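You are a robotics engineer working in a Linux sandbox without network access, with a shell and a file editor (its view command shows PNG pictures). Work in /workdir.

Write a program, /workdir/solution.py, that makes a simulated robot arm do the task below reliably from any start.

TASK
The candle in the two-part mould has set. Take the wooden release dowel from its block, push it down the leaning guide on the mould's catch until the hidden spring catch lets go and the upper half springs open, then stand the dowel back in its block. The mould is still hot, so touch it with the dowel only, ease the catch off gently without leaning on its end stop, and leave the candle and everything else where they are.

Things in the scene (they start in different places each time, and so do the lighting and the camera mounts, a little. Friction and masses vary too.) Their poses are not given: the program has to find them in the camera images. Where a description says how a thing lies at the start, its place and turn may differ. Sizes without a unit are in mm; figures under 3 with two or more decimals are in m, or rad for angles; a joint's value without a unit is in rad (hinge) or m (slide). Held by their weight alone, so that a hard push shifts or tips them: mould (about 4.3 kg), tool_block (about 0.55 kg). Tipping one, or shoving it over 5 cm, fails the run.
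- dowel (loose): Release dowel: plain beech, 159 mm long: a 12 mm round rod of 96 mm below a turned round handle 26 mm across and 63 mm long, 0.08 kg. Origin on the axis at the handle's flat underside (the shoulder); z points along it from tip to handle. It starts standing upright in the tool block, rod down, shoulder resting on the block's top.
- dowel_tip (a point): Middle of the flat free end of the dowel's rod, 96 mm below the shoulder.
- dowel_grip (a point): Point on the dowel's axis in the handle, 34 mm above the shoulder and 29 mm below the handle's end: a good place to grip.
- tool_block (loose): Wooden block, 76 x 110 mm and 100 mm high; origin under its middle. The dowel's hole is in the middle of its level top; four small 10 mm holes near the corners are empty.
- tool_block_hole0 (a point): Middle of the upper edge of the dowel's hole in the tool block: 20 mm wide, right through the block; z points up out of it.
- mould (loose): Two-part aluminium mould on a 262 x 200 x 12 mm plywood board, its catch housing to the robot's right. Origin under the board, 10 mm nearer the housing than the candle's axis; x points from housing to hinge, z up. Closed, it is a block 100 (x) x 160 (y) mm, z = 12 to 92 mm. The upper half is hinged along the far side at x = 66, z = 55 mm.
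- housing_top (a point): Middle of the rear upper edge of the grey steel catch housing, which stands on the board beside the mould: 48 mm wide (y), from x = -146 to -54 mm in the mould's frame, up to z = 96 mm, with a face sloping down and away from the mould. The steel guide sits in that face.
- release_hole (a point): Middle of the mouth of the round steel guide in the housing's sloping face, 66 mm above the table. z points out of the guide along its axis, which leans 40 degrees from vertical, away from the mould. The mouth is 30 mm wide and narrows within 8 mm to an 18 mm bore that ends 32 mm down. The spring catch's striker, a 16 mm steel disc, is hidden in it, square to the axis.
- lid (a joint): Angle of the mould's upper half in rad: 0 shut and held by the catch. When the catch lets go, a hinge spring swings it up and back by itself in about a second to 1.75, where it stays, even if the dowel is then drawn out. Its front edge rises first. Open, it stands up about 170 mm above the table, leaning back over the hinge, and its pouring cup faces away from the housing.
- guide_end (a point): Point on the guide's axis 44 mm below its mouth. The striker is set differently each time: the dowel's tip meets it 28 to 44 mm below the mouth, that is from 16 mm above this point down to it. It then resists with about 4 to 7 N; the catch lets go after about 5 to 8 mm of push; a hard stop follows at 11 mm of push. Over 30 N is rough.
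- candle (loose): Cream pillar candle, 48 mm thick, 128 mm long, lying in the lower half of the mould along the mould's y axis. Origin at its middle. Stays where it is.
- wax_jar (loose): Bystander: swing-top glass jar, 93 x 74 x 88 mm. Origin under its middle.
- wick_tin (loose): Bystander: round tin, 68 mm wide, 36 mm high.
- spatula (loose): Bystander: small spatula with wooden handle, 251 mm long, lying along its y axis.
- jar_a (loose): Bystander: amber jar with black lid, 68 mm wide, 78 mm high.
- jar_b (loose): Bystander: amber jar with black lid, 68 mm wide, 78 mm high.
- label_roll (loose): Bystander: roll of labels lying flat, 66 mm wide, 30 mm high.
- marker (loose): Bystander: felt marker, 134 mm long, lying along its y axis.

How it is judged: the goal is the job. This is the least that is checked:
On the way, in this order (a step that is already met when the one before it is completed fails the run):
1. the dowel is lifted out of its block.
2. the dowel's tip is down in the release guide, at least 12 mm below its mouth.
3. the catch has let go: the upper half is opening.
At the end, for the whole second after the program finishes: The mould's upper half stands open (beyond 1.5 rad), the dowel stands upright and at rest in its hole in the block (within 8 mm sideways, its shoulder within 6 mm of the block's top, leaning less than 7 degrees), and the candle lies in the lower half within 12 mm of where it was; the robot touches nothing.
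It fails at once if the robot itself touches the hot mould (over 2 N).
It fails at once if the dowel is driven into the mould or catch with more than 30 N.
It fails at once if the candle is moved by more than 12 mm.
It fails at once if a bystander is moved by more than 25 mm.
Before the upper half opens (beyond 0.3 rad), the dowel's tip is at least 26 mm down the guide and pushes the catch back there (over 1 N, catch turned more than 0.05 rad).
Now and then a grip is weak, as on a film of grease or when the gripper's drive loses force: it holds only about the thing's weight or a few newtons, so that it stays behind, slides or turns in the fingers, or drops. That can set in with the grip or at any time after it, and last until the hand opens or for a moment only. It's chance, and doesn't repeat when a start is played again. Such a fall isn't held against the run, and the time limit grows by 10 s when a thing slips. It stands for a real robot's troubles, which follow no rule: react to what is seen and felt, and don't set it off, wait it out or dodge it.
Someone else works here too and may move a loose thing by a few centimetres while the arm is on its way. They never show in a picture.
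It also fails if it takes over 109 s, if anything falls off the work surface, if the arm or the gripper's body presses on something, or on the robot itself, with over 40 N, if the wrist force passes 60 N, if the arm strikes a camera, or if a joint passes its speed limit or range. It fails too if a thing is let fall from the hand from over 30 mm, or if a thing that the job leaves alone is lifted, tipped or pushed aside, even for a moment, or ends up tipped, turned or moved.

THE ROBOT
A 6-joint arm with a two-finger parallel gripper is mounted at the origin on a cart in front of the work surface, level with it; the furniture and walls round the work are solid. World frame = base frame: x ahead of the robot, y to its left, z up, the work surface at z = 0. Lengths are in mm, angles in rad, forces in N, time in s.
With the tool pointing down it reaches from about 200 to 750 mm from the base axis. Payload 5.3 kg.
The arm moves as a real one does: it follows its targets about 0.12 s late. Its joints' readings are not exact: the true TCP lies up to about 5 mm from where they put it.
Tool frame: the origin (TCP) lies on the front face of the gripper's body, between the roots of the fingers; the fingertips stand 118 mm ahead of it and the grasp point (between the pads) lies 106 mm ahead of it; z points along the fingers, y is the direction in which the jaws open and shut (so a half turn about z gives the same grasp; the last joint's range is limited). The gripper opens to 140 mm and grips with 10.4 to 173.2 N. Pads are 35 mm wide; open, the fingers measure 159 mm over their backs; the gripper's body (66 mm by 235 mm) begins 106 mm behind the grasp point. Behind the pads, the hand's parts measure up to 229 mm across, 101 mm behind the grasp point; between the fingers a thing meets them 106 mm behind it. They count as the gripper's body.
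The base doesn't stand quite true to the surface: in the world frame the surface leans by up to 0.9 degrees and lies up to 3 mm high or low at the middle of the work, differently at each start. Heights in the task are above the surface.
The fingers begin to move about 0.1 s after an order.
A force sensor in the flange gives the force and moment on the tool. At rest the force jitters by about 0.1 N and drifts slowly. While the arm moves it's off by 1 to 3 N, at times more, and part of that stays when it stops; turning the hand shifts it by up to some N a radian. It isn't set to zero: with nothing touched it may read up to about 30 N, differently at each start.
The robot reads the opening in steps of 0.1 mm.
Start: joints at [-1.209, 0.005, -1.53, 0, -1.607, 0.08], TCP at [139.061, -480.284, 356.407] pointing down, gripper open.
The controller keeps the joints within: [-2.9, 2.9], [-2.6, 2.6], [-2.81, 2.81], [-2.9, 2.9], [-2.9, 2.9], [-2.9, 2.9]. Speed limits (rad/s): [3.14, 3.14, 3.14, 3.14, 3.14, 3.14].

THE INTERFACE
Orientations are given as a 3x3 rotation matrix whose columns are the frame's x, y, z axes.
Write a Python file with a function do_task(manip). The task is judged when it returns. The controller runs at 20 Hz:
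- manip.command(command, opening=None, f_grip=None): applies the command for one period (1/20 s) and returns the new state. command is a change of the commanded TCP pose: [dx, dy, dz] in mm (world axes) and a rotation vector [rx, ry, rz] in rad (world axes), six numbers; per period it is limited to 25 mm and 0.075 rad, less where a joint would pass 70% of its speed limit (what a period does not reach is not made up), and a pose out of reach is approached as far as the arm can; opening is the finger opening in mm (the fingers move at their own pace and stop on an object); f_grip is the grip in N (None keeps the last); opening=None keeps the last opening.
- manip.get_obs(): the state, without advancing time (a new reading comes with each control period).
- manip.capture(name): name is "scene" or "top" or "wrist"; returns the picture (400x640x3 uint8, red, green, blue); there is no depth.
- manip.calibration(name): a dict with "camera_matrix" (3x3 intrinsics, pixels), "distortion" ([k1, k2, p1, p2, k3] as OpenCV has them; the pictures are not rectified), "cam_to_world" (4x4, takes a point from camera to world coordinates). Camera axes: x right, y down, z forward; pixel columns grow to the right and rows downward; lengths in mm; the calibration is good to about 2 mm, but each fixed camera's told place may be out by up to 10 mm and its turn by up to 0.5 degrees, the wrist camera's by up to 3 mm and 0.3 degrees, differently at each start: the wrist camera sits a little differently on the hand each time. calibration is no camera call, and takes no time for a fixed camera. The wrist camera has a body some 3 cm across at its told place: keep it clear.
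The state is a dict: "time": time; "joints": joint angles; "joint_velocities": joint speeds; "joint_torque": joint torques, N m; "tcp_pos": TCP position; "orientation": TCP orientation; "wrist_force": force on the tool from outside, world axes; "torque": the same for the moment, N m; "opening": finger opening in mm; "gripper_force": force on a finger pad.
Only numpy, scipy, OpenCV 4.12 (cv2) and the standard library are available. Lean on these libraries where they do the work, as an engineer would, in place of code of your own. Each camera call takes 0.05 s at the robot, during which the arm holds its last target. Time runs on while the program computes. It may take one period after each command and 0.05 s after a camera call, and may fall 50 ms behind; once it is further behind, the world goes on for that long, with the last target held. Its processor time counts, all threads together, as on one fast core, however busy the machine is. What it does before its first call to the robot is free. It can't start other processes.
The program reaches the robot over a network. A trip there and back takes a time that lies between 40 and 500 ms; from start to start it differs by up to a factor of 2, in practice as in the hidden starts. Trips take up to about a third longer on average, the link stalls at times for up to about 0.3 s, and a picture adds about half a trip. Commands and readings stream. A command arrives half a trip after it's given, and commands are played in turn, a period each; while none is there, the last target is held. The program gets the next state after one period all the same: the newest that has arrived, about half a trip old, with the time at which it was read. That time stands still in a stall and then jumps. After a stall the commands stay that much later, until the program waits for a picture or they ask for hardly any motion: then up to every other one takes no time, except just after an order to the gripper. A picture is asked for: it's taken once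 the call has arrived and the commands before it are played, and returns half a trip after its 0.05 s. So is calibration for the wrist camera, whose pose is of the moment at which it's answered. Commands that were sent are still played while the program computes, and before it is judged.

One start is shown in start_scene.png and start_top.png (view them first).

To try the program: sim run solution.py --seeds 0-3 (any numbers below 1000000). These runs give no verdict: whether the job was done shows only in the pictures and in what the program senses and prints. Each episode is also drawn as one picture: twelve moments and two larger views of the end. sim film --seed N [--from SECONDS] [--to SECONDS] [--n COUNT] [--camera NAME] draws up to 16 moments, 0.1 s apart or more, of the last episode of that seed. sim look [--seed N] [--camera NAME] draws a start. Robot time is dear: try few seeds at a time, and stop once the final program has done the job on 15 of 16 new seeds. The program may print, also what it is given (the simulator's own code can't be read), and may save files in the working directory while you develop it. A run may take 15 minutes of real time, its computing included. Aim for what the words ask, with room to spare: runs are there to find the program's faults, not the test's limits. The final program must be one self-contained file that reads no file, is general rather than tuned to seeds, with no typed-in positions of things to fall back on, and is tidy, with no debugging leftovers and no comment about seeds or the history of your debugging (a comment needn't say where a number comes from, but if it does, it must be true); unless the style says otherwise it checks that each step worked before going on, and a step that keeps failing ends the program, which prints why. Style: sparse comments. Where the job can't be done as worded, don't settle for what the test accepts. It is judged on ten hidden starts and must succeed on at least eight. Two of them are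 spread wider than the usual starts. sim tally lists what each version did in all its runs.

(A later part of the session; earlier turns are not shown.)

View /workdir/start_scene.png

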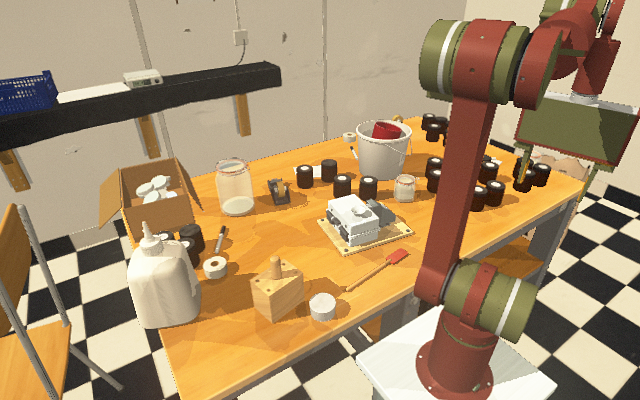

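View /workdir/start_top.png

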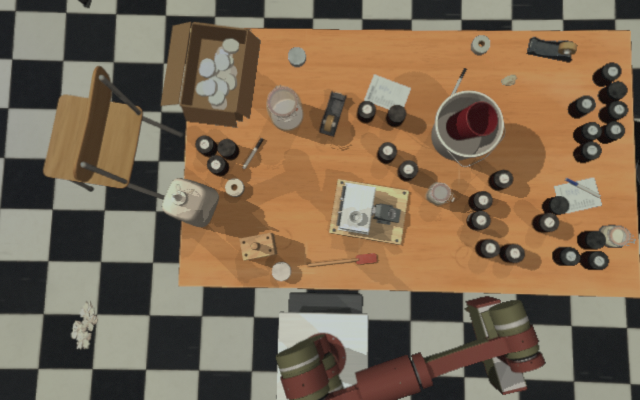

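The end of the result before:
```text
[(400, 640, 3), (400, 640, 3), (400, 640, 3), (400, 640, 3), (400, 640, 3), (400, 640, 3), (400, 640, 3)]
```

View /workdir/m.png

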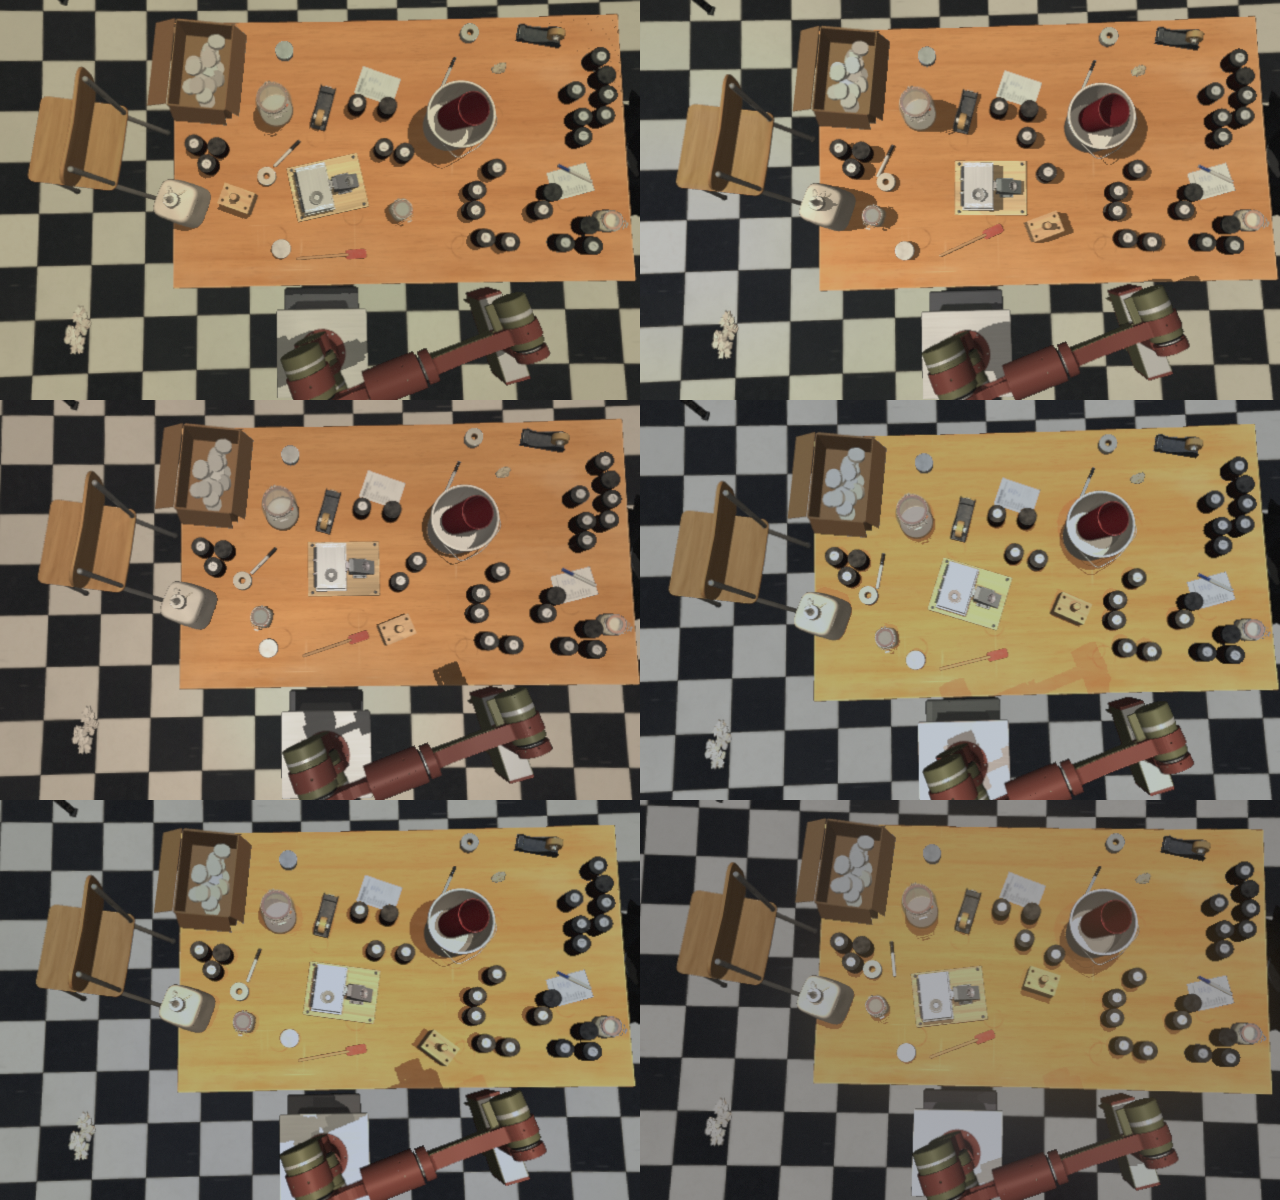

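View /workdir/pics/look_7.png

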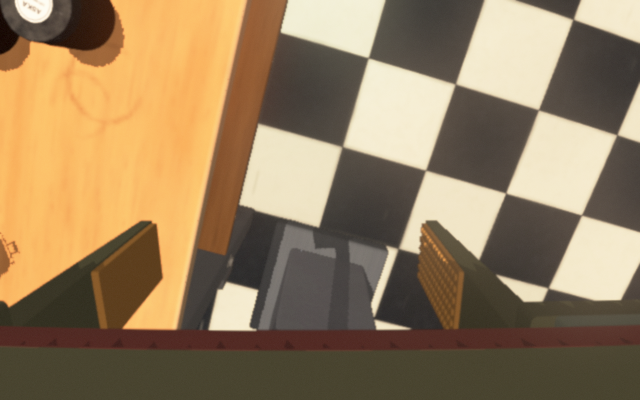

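```bash
cd /workdir; mkdir -p d; cat > e0.py <<'E'
import numpy as np, pickle, cv2, time
np.set_printoptions(precision=3,suppress=True,linewidth=150)
def do_task(m):
    o=m.get_obs(); print(o)
    D={}
    for n in ('top','scene','wrist'):
        D[n]=(m.capture(n),m.calibration(n)); print(n,D[n][1], m.get_obs()['time'])
    T=np.eye(4);T[:3,:3]=o['orientation'];T[:3,3]=o['tcp_pos']
    print(np.linalg.inv(T)@np.array(D['wrist'][1]['cam_to_world']))
    L=[]
    for c,n in (([8,8,1,0,0,0.02],25),([0,10,0,0.02,0,0],25),([0,5,0,0,0.02,0.03],25),([0]*6,20)):
        for i in range(n): L.append(m.command(c))
    for o in L[::4]: print(o['time'],np.array(o['tcp_pos']),np.array(o['joints']),np.array(o['wrist_force']))
    D['L']=L
    pickle.dump(D,open('d/e0.pkl','wb'))
E
sim run e0.py --seeds 0
```

```text
seed 0: ran (8.29 s)
  peaks (forces smoothed over 0.04 s; joint_speed as a share of its limit): {'wrist_N': 3.36, 'joint_speed': 0.16}
  printed:
    {'time': 0.0, 'joints': array([-1.209,  0.006, -1.53 ,  0.   , -1.607,  0.08 ]), 'joint_velocities': array([ 0.   , -0.   , -0.   , -0.001, -0.001,  0.   ]), 'joint_torque': array([ -0.091, -32.156,  34.372,  -1.677,   0.043,   0.005]), 'tcp_pos': array([ 139.051, -480.129,  355.957]), 'orientation': array([[ 0.278, -0.961, -0.   ],
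           [-0.961, -0.278,  0.001],
           [-0.001, -0.   , -1.   ]]), 'wrist_force': array([ 2.992,  5.426, -9.068]), 'torque': array([ 0.186, -0.017,  0.053]), 'gripper_force': 0.0, 'opening': 140.26999999999998}
    top {'camera_matrix': array([[528.31 ,   0.   , 323.84 ],
           [  0.   , 528.31 , 194.473],
           [  0.   ,   0.   ,   1.   ]]), 'distortion': array([0.062, 0.   , 0.   , 0.   , 0.   ]), 'cam_to_world': array([[  -0.   ,   -0.995,    0.104,  390.76 ],
           [  -1.   ,    0.001,    0.007,   -6.812],
           [  -0.007,   -0.104,   -0.995, 1923.098],
           [   0.   ,    0.   ,    0.   ,    1.   ]])} 0.3833
    scene {'camera_matrix': array([[364.561,   0.   , 320.625],
           [  0.   , 364.561, 199.621],
           [  0.   ,   0.   ,   1.   ]]), 'distortion': array([-0.029,  0.   ,  0.   ,  0.   ,  0.   ]), 'cam_to_world': array([[  -0.56 ,   -0.456,    0.691, -255.672],
           [  -0.828,    0.34 ,   -0.446,  488.494],
           [  -0.032,   -0.822,   -0.568,  759.039],
           [   0.   ,    0.   ,    0.   ,    1.   ]])} 0.9583
    wrist {'camera_matrix': array([[411.305,   0.   , 320.317],
           [  0.   , 411.305, 195.779],
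           [  0.   ,   0.   ,   1.   ]]), 'distortion': array([-0.05,  0.  ,  0.  ,  0.  ,  0.  ]), 'cam_to_world': array([[  -0.96 ,   -0.269,   -0.072,  146.407],
           [  -0.278,    0.927,    0.25 , -565.078],
           [  -0.001,    0.26 ,   -0.966,  445.28 ],
           [   0.   ,    0.   ,    0.   ,    1.   ]])} 1.8833
    [[  0.     -0.966  -0.259  83.562]
     [  1.      0.     -0.     16.551]
     [  0.     -0.259   0.966 -89.401]
     [  0.      0.      0.      1.   ]]
    1.9 [ 139.054 -480.118  355.94 ] [-1.209  0.006 -1.53   0.    -1.607  0.08 ] [ 3.19   5.628 -9.176]
    2.0833 [ 139.045 -480.119  355.91 ] [-1.209  0.006 -1.53   0.    -1.607  0.08 ] [ 3.091  5.233 -9.021]
    2.2833 [ 140.662 -479.483  356.535] [-1.205  0.004 -1.53   0.    -1.607  0.08 ] [ 0.673  2.776 -9.9  ]
    2.4917 [ 167.332 -456.311  361.616] [-1.137 -0.036 -1.56   0.    -1.61   0.084] [  0.985   4.939 -10.08 ]
    2.6833 [ 198.054 -425.903  365.655] [-1.05  -0.077 -1.591  0.    -1.619  0.095] [  1.473   5.093 -10.213]
    2.9333 [ 232.722 -391.05   370.187] [-0.946 -0.113 -1.615  0.    -1.631  0.112] [ 1.181  5.086 -8.806]
    3.0833 [ 250.995 -372.319  371.914] [-0.888 -0.127 -1.624  0.    -1.637  0.125] [ 1.14   5.943 -8.887]
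    3.3167 [ 287.853 -335.666  376.557] [-0.771 -0.143 -1.629  0.    -1.648  0.15 ] [ 1.3    3.675 -8.911]
    3.5083 [ 317.412 -303.825  377.717] [-0.672 -0.146 -1.629  0.    -1.656  0.172] [ 1.048  5.355 -9.979]
    3.6833 [ 335.699 -274.725  379.607] [-0.602 -0.148 -1.626  0.012 -1.675  0.196] [ 0.994  4.044 -9.642]
    3.9167 [ 340.396 -228.382  383.516] [-0.562 -0.174 -1.635  0.091 -1.73   0.241] [ 0.39   5.186 -9.678]
    4.1083 [ 340.562 -190.062  383.498] [-0.533 -0.197 -1.654  0.16  -1.769  0.282] [ 0.787  4.585 -7.804]
    4.3167 [ 340.674 -148.34   383.399] [-0.5   -0.222 -1.678  0.239 -1.802  0.331] [-0.023  5.145 -7.881]
    4.4583 [ 340.734 -119.963  383.362] [-0.477 -0.239 -1.697  0.295 -1.819  0.366] [ 0.96   5.394 -8.115]
    4.675 [340.816 -76.551 383.268] [-0.44  -0.266 -1.728  0.382 -1.835  0.421] [ 0.125  3.728 -7.145]
    4.8667 [340.875 -38.775 383.626] [-0.401 -0.284 -1.754  0.456 -1.844  0.467] [ 2.124  4.773 -9.313]
    5.1333 [338.141  -4.301 383.001] [-0.294 -0.22  -1.716  0.453 -1.916  0.474] [-1.301  3.995 -7.601]
    5.275 [337.912   9.736 383.006] [-0.232 -0.172 -1.683  0.438 -1.961  0.47 ] [-0.464  3.432 -6.84 ]
    5.525 [337.679  34.541 383.027] [-0.126 -0.083 -1.624  0.416 -2.041  0.456] [-0.856  3.288 -5.354]
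    5.7167 [337.524  53.552 383.096] [-0.047 -0.014 -1.58   0.403 -2.103  0.441] [-0.427  2.573 -5.444]
    5.925 [337.364  73.455 383.178] [ 0.033  0.059 -1.533  0.391 -2.168  0.421] [-0.476  3.076 -4.828]
    6.1 [337.268  90.271 383.097] [ 0.1    0.121 -1.495  0.382 -2.222  0.401] [-0.855  5.139 -5.304]
    6.3083 [338.086  95.055 382.367] [ 0.123  0.146 -1.479  0.375 -2.242  0.392] [-1.499  2.831 -5.729]
    6.525 [338.796  94.77  381.757] [ 0.123  0.15  -1.477  0.373 -2.243  0.39 ] [-1.535  2.714 -5.527]
seed 0 drawn, picture: /workdir/pics/film_1_0.png
1 run
```

```bash
cd /workdir; cat > fk.py <<'E'
import numpy as np,pickle
from scipy.spatial.transform import Rotation as Ro
from scipy.optimize import least_squares
import itertools
np.set_printoptions(precision=3,suppress=True,linewidth=150)
L=pickle.load(open('d/e0.pkl','rb'))['L']
Q=np.array([o['joints'] for o in L]);P=np.array([o['tcp_pos'] for o in L]);R=np.array([o['orientation'] for o in L])
res=[]
for a4 in (0,2):
 for a6 in (0,2):
  for s in itertools.product((1,-1),repeat=5):
    ax=np.eye(3)[[2,1,1,a4,1,a6]]*np.r_[1,s][:,None]
    M=np.eye(3)[None];Ms=[]
    for j in range(6): M=M@Ro.from_rotvec(Q[:,j,None]*ax[j]).as_matrix();Ms.append(M)
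    E=M.transpose(0,2,1)@R
    res.append((E.std(0).max(),ax,E.mean(0),Ms))
res.sort(key=lambda r:r[0])
for e,ax,E,Ms in res[:3]:
    print(e,ax,E)
    A=np.stack([Ms[0][:,:,2],Ms[0][:,:,0],Ms[0][:,:,1],Ms[1][:,:,2],Ms[2][:,:,2],Ms[2][:,:,0],Ms[3][:,:,1],Ms[4][:,:,2],Ms[4][:,:,0]],-1).reshape(-1,9)
    x=np.linalg.lstsq(A,P.ravel(),rcond=None)[0];print(x,np.abs(A@x-P.ravel()).max())
E
python3 fk.py; python3 -c "
import cv2,numpy as np
I=[cv2.resize(cv2.imread(f'pics/look_{i}.png')[130:280,200:470],None,fx=3,fy=3,interpolation=cv2.INTER_CUBIC) for i in range(1,7)]
cv2.imwrite('m.png',np.vstack([np.hstack(I[i:i+2]) for i in (0,2,4)]))"
```

View /workdir/m.png

```text
2.193993729289377e-16 [[ 0.  0.  1.]
 [ 0.  1.  0.]
 [-0. -1. -0.]
 [ 0.  0.  1.]
 [-0. -1. -0.]
 [ 0.  0.  1.]] [[-1. -0. -0.]
 [ 0. -1.  0.]
 [ 0.  0.  1.]]
[252.09  -0.    14.78 397.51 496.62   0.   -54.82 311.01  -0.  ] 1.2505552149377763e-12
0.10114451081325472 [[ 0.  0.  1.]
 [-0. -1. -0.]
 [ 0.  1.  0.]
 [-0. -0. -1.]
 [-0. -1. -0.]
 [-0. -0. -1.]] [[ 0.989  0.018  0.098]
 [ 0.013 -0.999  0.025]
 [ 0.099 -0.021 -0.989]]
[ 425.4    714.222   85.914 -423.235  192.746  657.455 -126.306 -310.501  -27.662] 4.610562196257888
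0.104114452984395 [[ 0.  0.  1.]
 [ 0.  1.  0.]
 [-0. -1. -0.]
 [ 1.  0.  0.]
 [-0. -1. -0.]
 [-0. -0. -1.]] [[-0.951  0.296  0.021]
 [-0.289 -0.943  0.1  ]
 [ 0.055  0.087  0.989]]
[ 141.053 -138.636  224.453   74.328  745.299 -264.653 -251.38   172.131  115.562] 22.740672467010658
```

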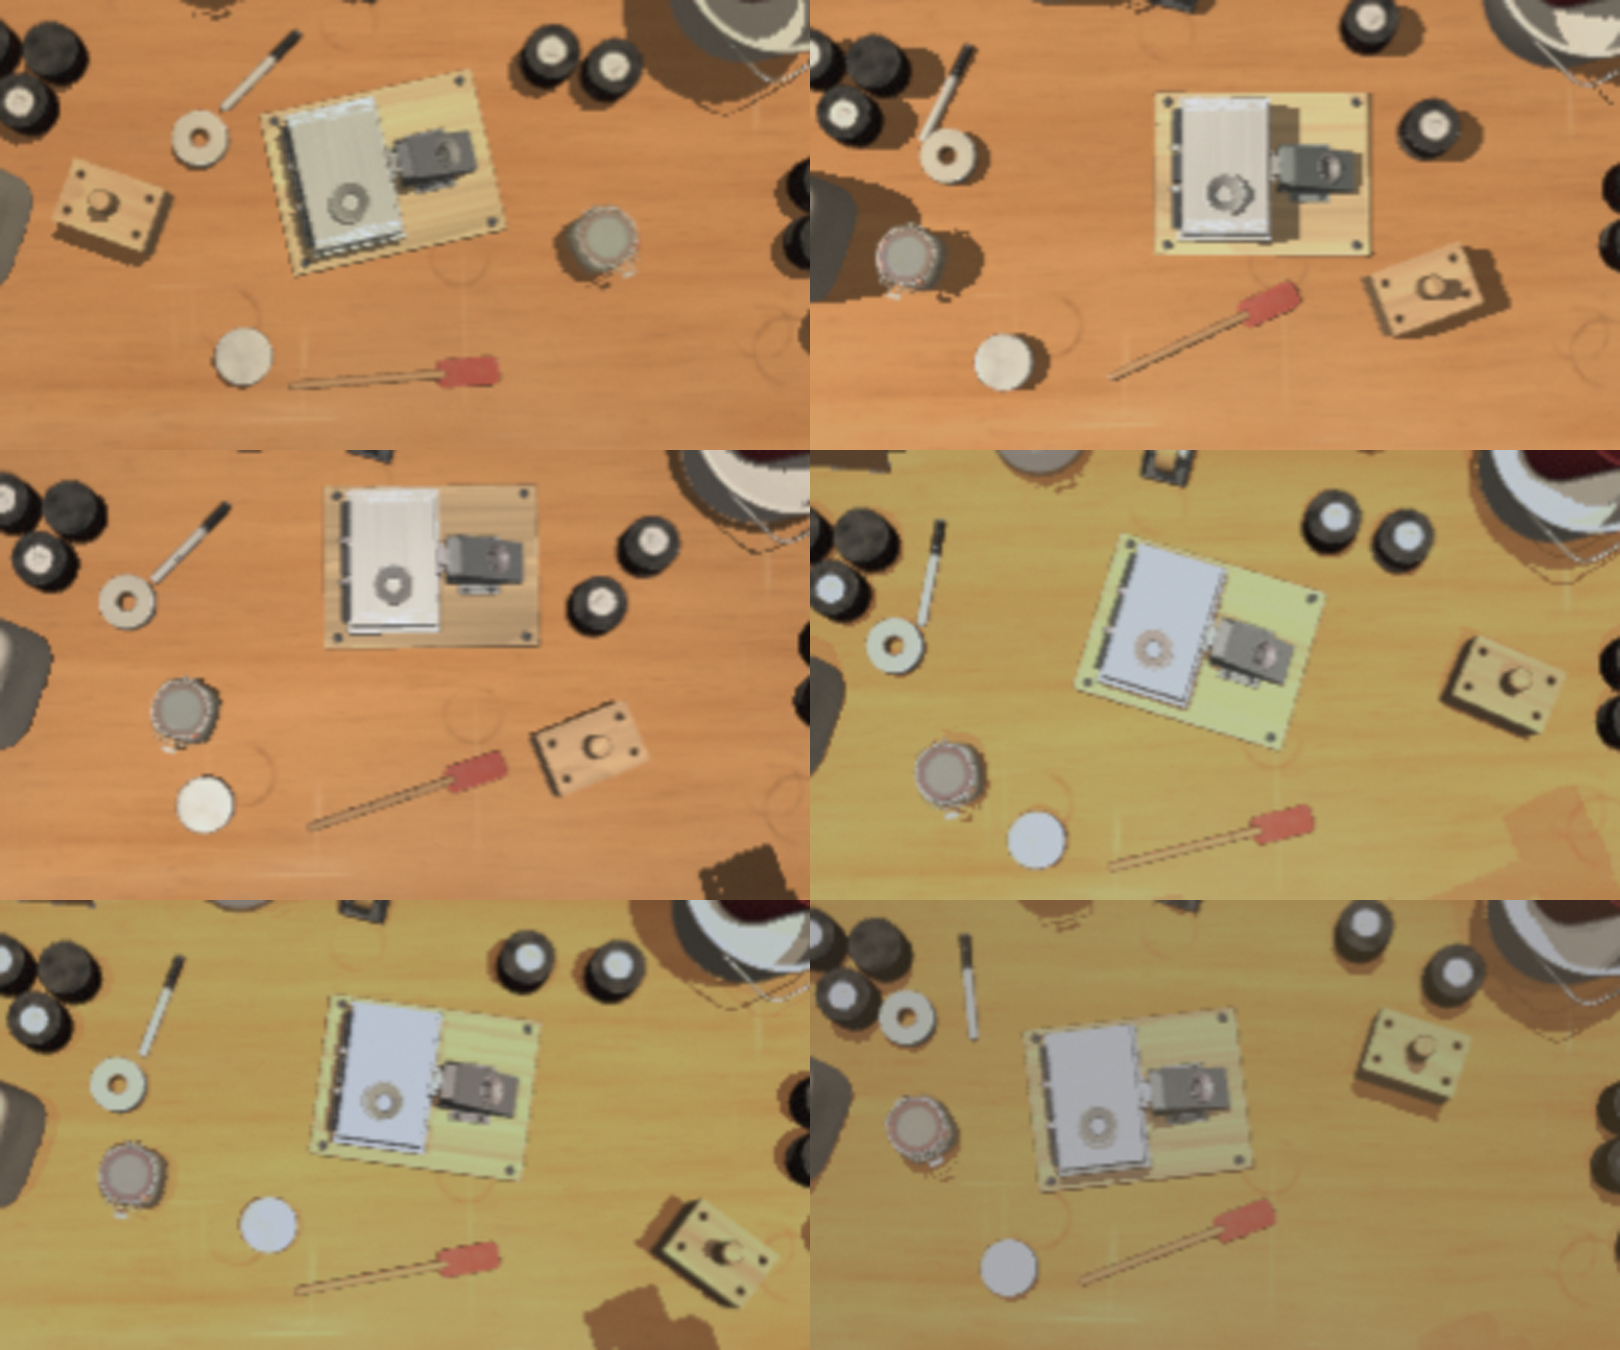

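```bash
cd /workdir; cat > t1.py <<'E'
import numpy as np,pickle,cv2
from scipy import ndimage as ni
np.set_printoptions(precision=1,suppress=True,linewidth=150)
im,c=pickle.load(open('d/e0.pkl','rb'))['top']
K,D,T=c['camera_matrix'],c['distortion'],c['cam_to_world']
g=np.log(im[...,0].astype(np.float32)+8)
b=cv2.morphologyEx(g,cv2.MORPH_BLACKHAT,np.ones((5,5)))
b=cv2.GaussianBlur(b,(0,0),0.7)
v,u=np.nonzero((b==ni.maximum_filter(b,5))&(b>.2))
o=cv2.resize(im[...,::-1],None,fx=4,fy=4,interpolation=cv2.INTER_CUBIC)
for x,y in zip(u,v):
    if 220<x<460 and 150<y<280:
        r=T[:3,:3]@np.r_[cv2.undistortPoints(np.float64([[[x,y]]]),K,D).ravel(),1]
        print(x,y,round(b[y,x],2),[T[:3,3]+r*(z-T[2,3])/r[2] for z in (12,100)])
        cv2.circle(o,(4*x+2,4*y+2),9,(0,255,0))
cv2.imwrite('m.png',o[500:1200,800:1900])
E
python3 t1.py
```

View /workdir/m.png

```text
418 153 0.66 [array([ 742.1, -337.1,   12. ]), array([ 725.9, -321.9,  100. ])]
429 153 0.78 [array([ 742., -377.,   12.]), array([ 725.8, -360. ,  100. ])]
235 154 0.77 [array([739.4, 332.4,  12. ]), array([723.4, 316.8, 100. ])]
293 155 0.29 [array([735.6, 120. ,  12. ]), array([719.8, 114.1, 100. ])]
389 156 0.41 [array([ 731.3, -231.3,   12. ]), array([ 715.6, -221. ,  100. ])]
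457 157 0.38 [array([ 726.8, -478. ,   12. ]), array([ 711.4, -456.3,  100. ])]
234 158 0.75 [array([724.6, 335.8,  12. ]), array([709.2, 320. , 100. ])]
388 159 0.42 [array([ 720.2, -227.6,   12. ]), array([ 705. , -217.4,  100. ])]
453 159 0.28 [array([ 719.5, -463.4,   12. ]), array([ 704.4, -442.4,  100. ])]
431 160 0.75 [array([ 716.1, -383.8,   12. ]), array([ 701.1, -366.4,  100. ])]
456 163 0.33 [array([ 704.8, -473.9,   12. ]), array([ 690.3, -452.4,  100. ])]
379 165 0.8 [array([ 698.1, -194.5,   12. ]), array([ 684. , -185.9,  100. ])]
288 166 0.28 [array([694.9, 138. ,  12. ]), array([680.9, 131.4, 100. ])]
417 167 0.7 [array([ 690.4, -332.6,   12. ]), array([ 676.6, -317.6,  100. ])]
454 167 0.25 [array([ 690.1, -466.3,   12. ]), array([ 676.3, -445.2,  100. ])]
225 169 0.77 [array([683.9, 367.9,  12. ]), array([670.4, 350.7, 100. ])]
271 169 0.63 [array([683.9, 200.1,  12. ]), array([670.4, 190.6, 100. ])]
458 170 0.24 [array([ 679. , -480.5,   12. ]), array([ 665.7, -458.7,  100. ])]
282 173 0.53 [array([669.1, 159.8,  12. ]), array([656.3, 152.1, 100. ])]
224 174 0.68 [array([665.5, 371.2,  12. ]), array([652.9, 353.8, 100. ])]
280 177 0.58 [array([654.3, 167. ,  12. ]), array([642.2, 159. , 100. ])]
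239 179 0.45 [array([647.1, 316.3,  12. ]), array([635.3, 301.5, 100. ])]
250 179 0.64 [array([647.1, 276.3,  12. ]), array([635.3, 263.2, 100. ])]
326 181 0.49 [array([639.5,  -0.9,  12. ]), array([628. ,  -1.2, 100. ])]
253 182 0.63 [array([636. , 265.2,  12. ]), array([624.7, 252.7, 100. ])]
258 186 0.66 [array([621.3, 246.8,  12. ]), array([610.7, 235.1, 100. ])]
231 188 0.48 [array([614.1, 344.9,  12. ]), array([603.8, 328.7, 100. ])]
326 188 0.68 [array([613.8,  -0.9,  12. ]), array([603.5,  -1.2, 100. ])]
244 193 0.56 [array([595.7, 297.4,  12. ]), array([586.3, 283.3, 100. ])]
258 194 0.45 [array([592. , 246.4,  12. ]), array([582.8, 234.8, 100. ])]
324 194 0.7 [array([591.8,   6.4,  12. ]), array([582.5,   5.8, 100. ])]
358 195 0.58 [array([ 588. , -117.2,   12. ]), array([ 578.9, -112.1,  100. ])]
270 196 0.41 [array([584.7, 202.8,  12. ]), array([575.7, 193.1, 100. ])]
223 201 0.27 [array([566.6, 373. ,  12. ]), array([558.5, 355.5, 100. ])]
356 201 0.6 [array([ 566.1, -109.8,   12. ]), array([ 558.1, -105. ,  100. ])]
386 202 0.52 [array([ 562.4, -218.4,   12. ]), array([ 554.5, -208.6,  100. ])]
321 203 0.63 [array([559. ,  17.3,  12. ]), array([551.2,  16.2, 100. ])]
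249 204 0.47 [array([555.6, 278.6,  12. ]), array([548. , 265.5, 100. ])]
355 205 0.54 [array([ 551.6, -106. ,   12. ]), array([ 544.2, -101.5,  100. ])]
320 206 0.62 [array([548. ,  20.9,  12. ]), array([540.8,  19.6, 100. ])]
251 210 0.46 [array([533.7, 271. ,  12. ]), array([527.1, 258.2, 100. ])]
331 214 0.33 [array([518.9, -19. ,  12. ]), array([513. , -18.4, 100. ])]
317 215 0.67 [array([515.3,  31.8,  12. ]), array([509.6,  30. , 100. ])]
396 218 0.27 [array([ 504.4, -253.7,   12. ]), array([ 499.2, -242.3,  100. ])]
316 219 0.65 [array([500.8,  35.4,  12. ]), array([495.8,  33.4, 100. ])]
378 219 0.26 [array([ 500.8, -188.8,   12. ]), array([ 495.7, -180.4,  100. ])]
330 221 0.35 [array([493.6, -15.3,  12. ]), array([488.8, -14.9, 100. ])]
354 222 0.49 [array([ 489.9, -102. ,   12. ]), array([485.4, -97.6, 100. ])]
362 225 0.21 [array([ 479.1, -130.8,   12. ]), array([ 475. , -125.1,  100. ])]
310 227 0.54 [array([471.9,  57. ,  12. ]), array([468.2,  54.1, 100. ])]
366 227 0.23 [array([ 471.9, -145.2,   12. ]), array([ 468.2, -138.8,  100. ])]
371 227 0.23 [array([ 471.9, -163.2,   12. ]), array([ 468.2, -156. ,  100. ])]
347 228 0.57 [array([468.3, -76.6,  12. ]), array([464.7, -73.4, 100. ])]
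346 231 0.59 [array([457.5, -73. ,  12. ]), array([454.4, -69.9, 100. ])]
401 233 0.38 [array([ 450.4, -270.8,   12. ]), array([ 447.6, -258.6,  100. ])]
371 248 0.51 [array([ 396.6, -162.4,   12. ]), array([ 396.3, -155.3,  100. ])]
284 262 0.61 [array([346.7, 149.9,  12. ]), array([348.7, 142.7, 100. ])]
281 268 0.45 [array([325.5, 160.5,  12. ]), array([328.5, 152.7, 100. ])]
```

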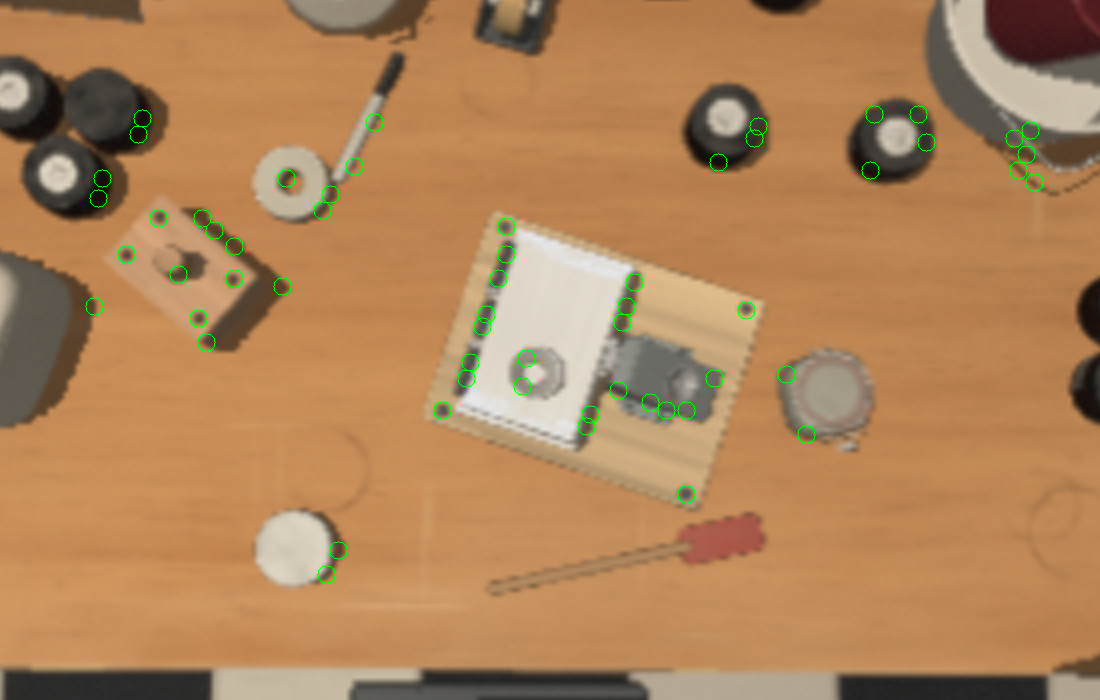

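```bash
cd /workdir; cat > e1.py <<'E'
import numpy as np, pickle, cv2
from scipy.spatial.transform import Rotation as Ro
np.set_printoptions(precision=2,suppress=True,linewidth=150)
def hand(yaw,lean):
    return Ro.from_euler('ZY',[yaw,lean]).as_matrix()@np.diag([1.,-1,-1])
def do_task(m):
    o=m.get_obs(); S={'p':np.array(o['tcp_pos']),'R':np.array(o['orientation'])}; D=[]
    def go(g,R,v=250,op=None):
        p=np.array(g)-106*R[:,2]; d=p-S['p']; w=Ro.from_matrix(R@S['R'].T).as_rotvec()
        n=int(max(np.linalg.norm(d)/v,np.linalg.norm(w)/.8,.4)*20)+1
        s=np.diff((1-np.cos(np.linspace(0,np.pi,n+1)))/2)
        for k in s: m.command(np.r_[d*k,w*k],op)
        S.update(p=p,R=R)
        for i in range(14): o=m.command([0]*6)
        print(o['time'],o['tcp_pos']-p,o['joints'],o['wrist_force'],o['opening'],o['gripper_force'])
    def shot():
        D.append((m.capture('wrist'),m.calibration('wrist'),m.get_obs()))
    A=np.radians(35)
    ex=np.array([.33,.944,0]);yaw=np.arctan2(.944,.33);c=np.array([517.6,-81.2,0])+35*ex
    mouth=c-125*ex+[0,0,66]; out=-ex*.643+[0,0,.766]
    go([450,-200,260],hand(0,0))
    Rg=hand(yaw,np.radians(-5))
    go(c-90*ex+[0,0,270],hand(yaw,0));shot()
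    go(mouth+190*out,Rg);shot()
    go(mouth+130*out-60*ex,hand(yaw,-.5));shot()
    go(c-60*ex+[0,0,250],hand(0,0));shot()
    go(c-60*ex+[60,0,230],hand(0,0.3));shot()
    b=np.array([592.5,282.6,134]);Rb=hand(-1.75,A)
    go(b+[0,0,110],Rb,op=80);shot()
    go(b+[0,0,70],Rb);shot()
    go(b,Rb,v=60);shot()
    for i in range(40):
        o=m.command([0]*6,0,60)
        if i%2: print(o['time'],o['opening'],o['gripper_force'],o['wrist_force'])
    shot()
    go(b+[0,0,40],Rb,v=60);shot()
    go(b+[0,0,120],Rb,v=60);shot()
    go([520,80,300],hand(0,A))
    go(mouth+190*out,Rg);shot()
    go(mouth+155*out,Rg);shot()
    pickle.dump(D,open('d/e1.pkl','wb'))
E
sim run e1.py --seeds 0; python3 -c "
import cv2,numpy as np,pickle
I=[d[0][...,::-1] for d in pickle.load(open('d/e1.pkl','rb'))]
cv2.imwrite('m.png',np.vstack([np.hstack(I[i:i+2]) for i in (0,2,4)]))
cv2.imwrite('m2.png',np.vstack([np.hstack(I[i:i+2]) for i in (7,9,11)]))"
```

View /workdir/m.png

View /workdir/m2.png

```text
seed 0: ran (42.72 s)
  peaks (forces smoothed over 0.04 s; joint_speed as a share of its limit): {'wrist_N': 5.19, 'joint_speed': 0.63}
  printed:
    2.225 [-0.28 -0.33  0.55] [-0.34 -0.01 -1.53  0.   -1.63 -0.34] [-3.8   2.67 -9.46] 140.26999999999998 0.0
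    4.4167 [-0.08 -0.39  0.47] [-0.18  0.05 -1.44  0.   -1.65 -1.42] [-2.63 -3.96 -9.83] 140.26999999999998 0.0
    6.9167 [0.77 0.88 2.14] [-0.55  0.1  -1.5   0.09 -1.56 -1.79] [-2.52 -3.21 -9.27] 140.26999999999998 0.0
    9.1 [-0.01 -0.03 -0.49] [-0.86  0.33 -1.39  0.43 -1.68 -2.11] [ -2.22  -2.92 -11.71] 140.26999999999998 0.0
    12.3917 [-0.35 -0.38  0.4 ] [-0.13  0.05 -1.48  0.   -1.61 -0.13] [-3.42  2.64 -9.29] 140.26999999999998 0.0
    14.5417 [-0.15 -0.13  0.46] [-0.09  0.54 -0.97 -0.03 -1.94 -0.1 ] [-3.51  2.35 -7.74] 140.26999999999998 0.0
    18.375 [ 0.37 -0.6  -0.81] [ 0.14  0.15 -1.48  0.59 -1.35  1.8 ] [ 4.88  3.64 -6.16] 79.94999999999999 0.0
    20.5167 [-0.24  0.52  1.45] [ 0.14  0.16 -1.55  0.6  -1.28  1.76] [ 5.19  3.82 -5.94] 79.94999999999999 0.0
    23.3833 [ 0.07 -0.18  0.59] [ 0.14  0.21 -1.64  0.63 -1.17  1.67] [ 4.91  4.18 -5.97] 79.94999999999999 0.0
    24.6083 79.94999999999999 0.0 [ 5.09  4.16 -5.84]
    24.7 79.94999999999999 0.0 [ 4.81  4.03 -6.2 ]
    24.8 79.94999999999999 0.0 [ 5.    4.4  -5.92]
    24.8667 79.94999999999999 0.0 [ 4.88  3.91 -6.03]
    25.0083 69.81 0.0 [ 4.61  4.13 -5.87]
    25.1083 42.64 1.2790132965892553 [ 3.51  3.54 -5.19]
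    25.1917 25.22 59.028432393679395 [ 5.75  3.29 -7.6 ]
    25.3 25.22 58.97341298579704 [ 4.76  4.15 -6.9 ]
    25.4 25.22 58.973763055983 [ 4.92  3.86 -6.7 ]
    25.5083 25.22 58.97288556676358 [ 4.99  3.9  -6.42]
    25.6 25.22 58.97316057700664 [ 4.84  3.83 -6.51]
    25.6667 25.22 58.97356431931257 [ 5.07  3.91 -6.53]
    25.7667 25.22 58.97472207492683 [ 5.02  3.91 -6.51]
    25.7833 25.22 58.97500570805278 [ 5.11  4.17 -6.46]
    25.9917 25.22 58.974841221934184 [ 4.92  3.9  -6.69]
    26.1 25.22 58.97460390930064 [ 4.82  3.93 -6.32]
    26.1833 25.22 58.97274338523857 [ 5.    4.08 -6.48]
    26.3083 25.22 58.974409213406034 [ 4.99  3.81 -6.67]
    26.4083 25.22 58.97415378713049 [ 4.89  3.96 -6.63]
    26.4917 25.22 58.974547905963846 [ 5.    4.09 -6.46]
    28.7667 [ 0.17 -0.76  0.21] [ 0.14  0.18 -1.59  0.62 -1.23  1.72] [ 5.3   4.18 -7.67] 25.22 59.22012217284646
    31.7083 [-0.05 -0.15  0.27] [ 0.14  0.14 -1.47  0.59 -1.36  1.82] [ 4.83  4.02 -7.64] 25.22 59.21966072288342
    35.7667 [-0.19 -0.58  2.1 ] [ 0.16  0.77 -0.57  0.13 -2.4   0.23] [-2.67  2.61 -7.17] 25.22 59.220624851295725
    38.2 [ 0.43  0.38 -0.76] [-0.55  0.11 -1.5   0.08 -1.56 -1.79] [-1.86 -3.96 -9.83] 25.22 59.22291389142629
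    40.3417 [0.16 0.03 0.56] [-0.51  0.09 -1.57  0.09 -1.5  -1.75] [ -2.37  -4.16 -10.18] 25.22 59.22351573302876
seed 0 drawn, picture: /workdir/pics/film_2_0.png
1 run
```

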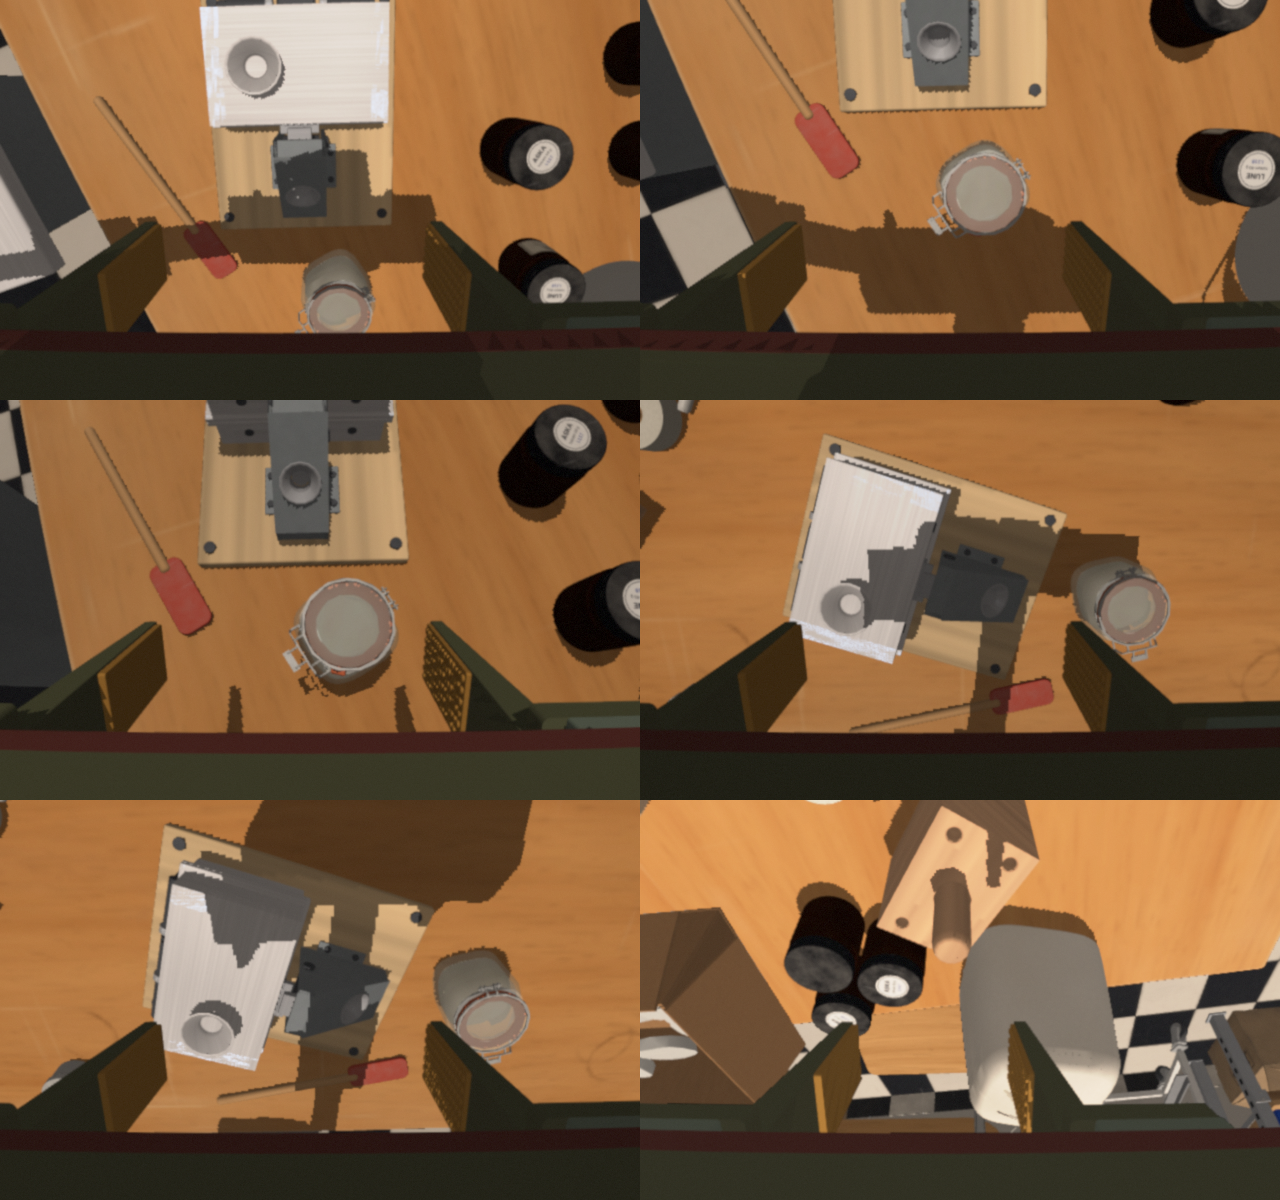

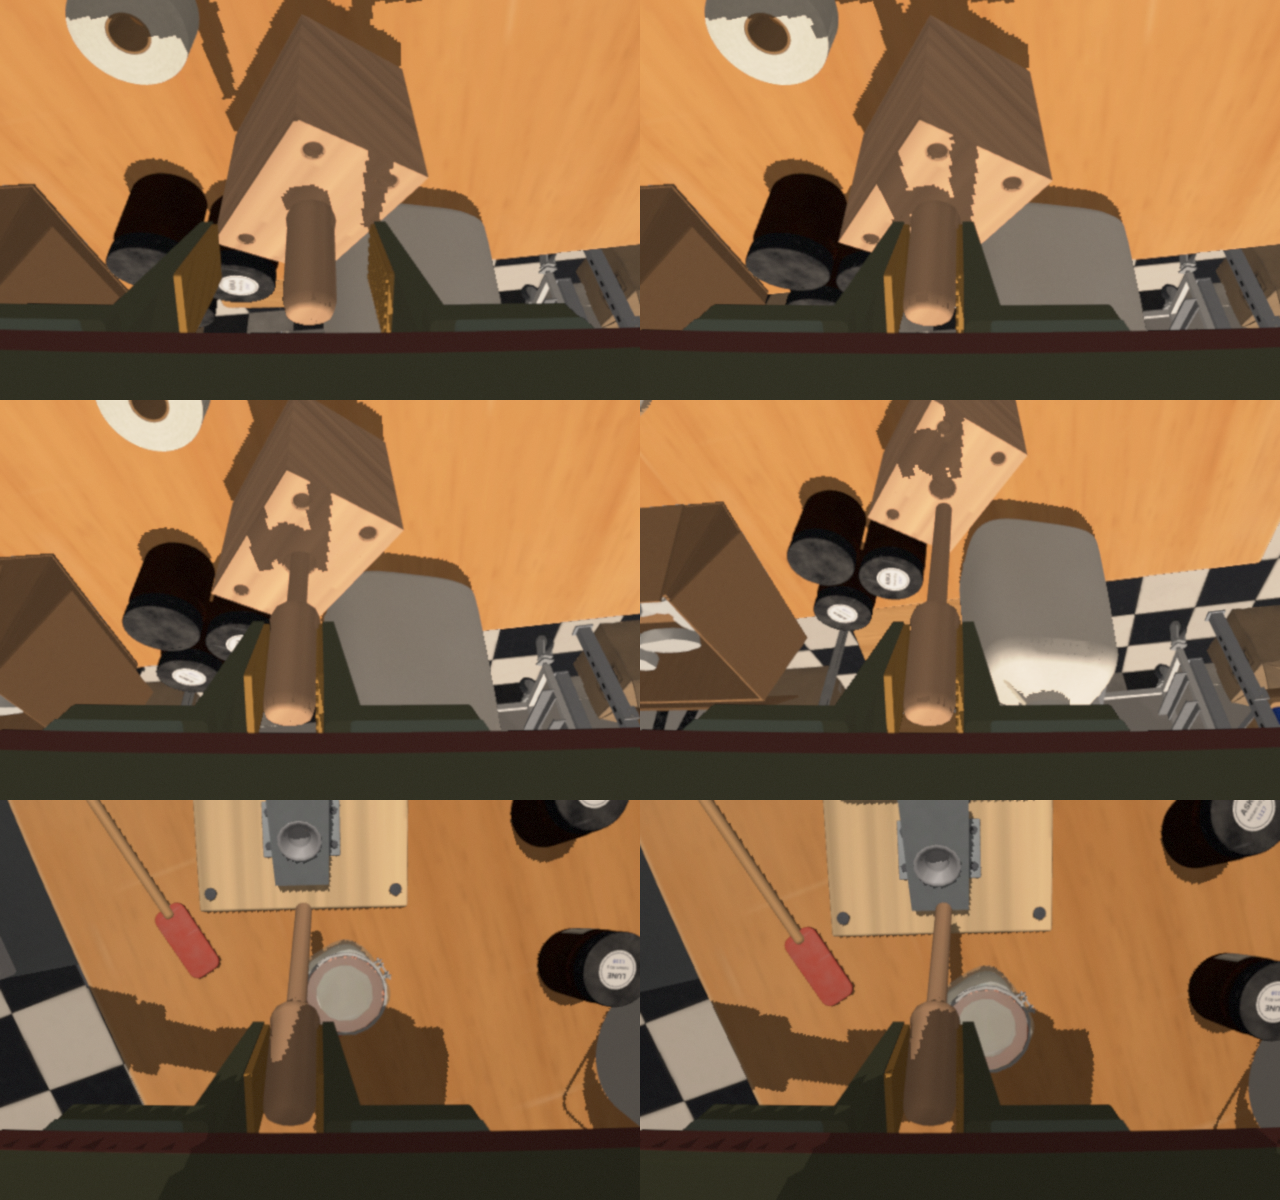

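```bash
cd /workdir; python3 -c "
import cv2,numpy as np,pickle
I=[d[0][...,::-1] for d in pickle.load(open('d/e1.pkl','rb'))]
def z(i,x,y,w=160,h=160,f=4): return cv2.resize((255*(I[i][y:y+h,x:x+w]/255)**.7).astype('uint8'),None,fx=f,fy=f,interpolation=cv2.INTER_CUBIC)
cv2.imwrite('m.png',np.vstack([np.hstack([z(0,220,100),z(2,220,0)]),np.hstack([z(3,260,110),z(12,220,0)])]))
cv2.imwrite('m2.png',np.hstack([z(i,230,0,170,340,3) for i in (9,10,12)]))"
```

View /workdir/m.png

View /workdir/m2.png

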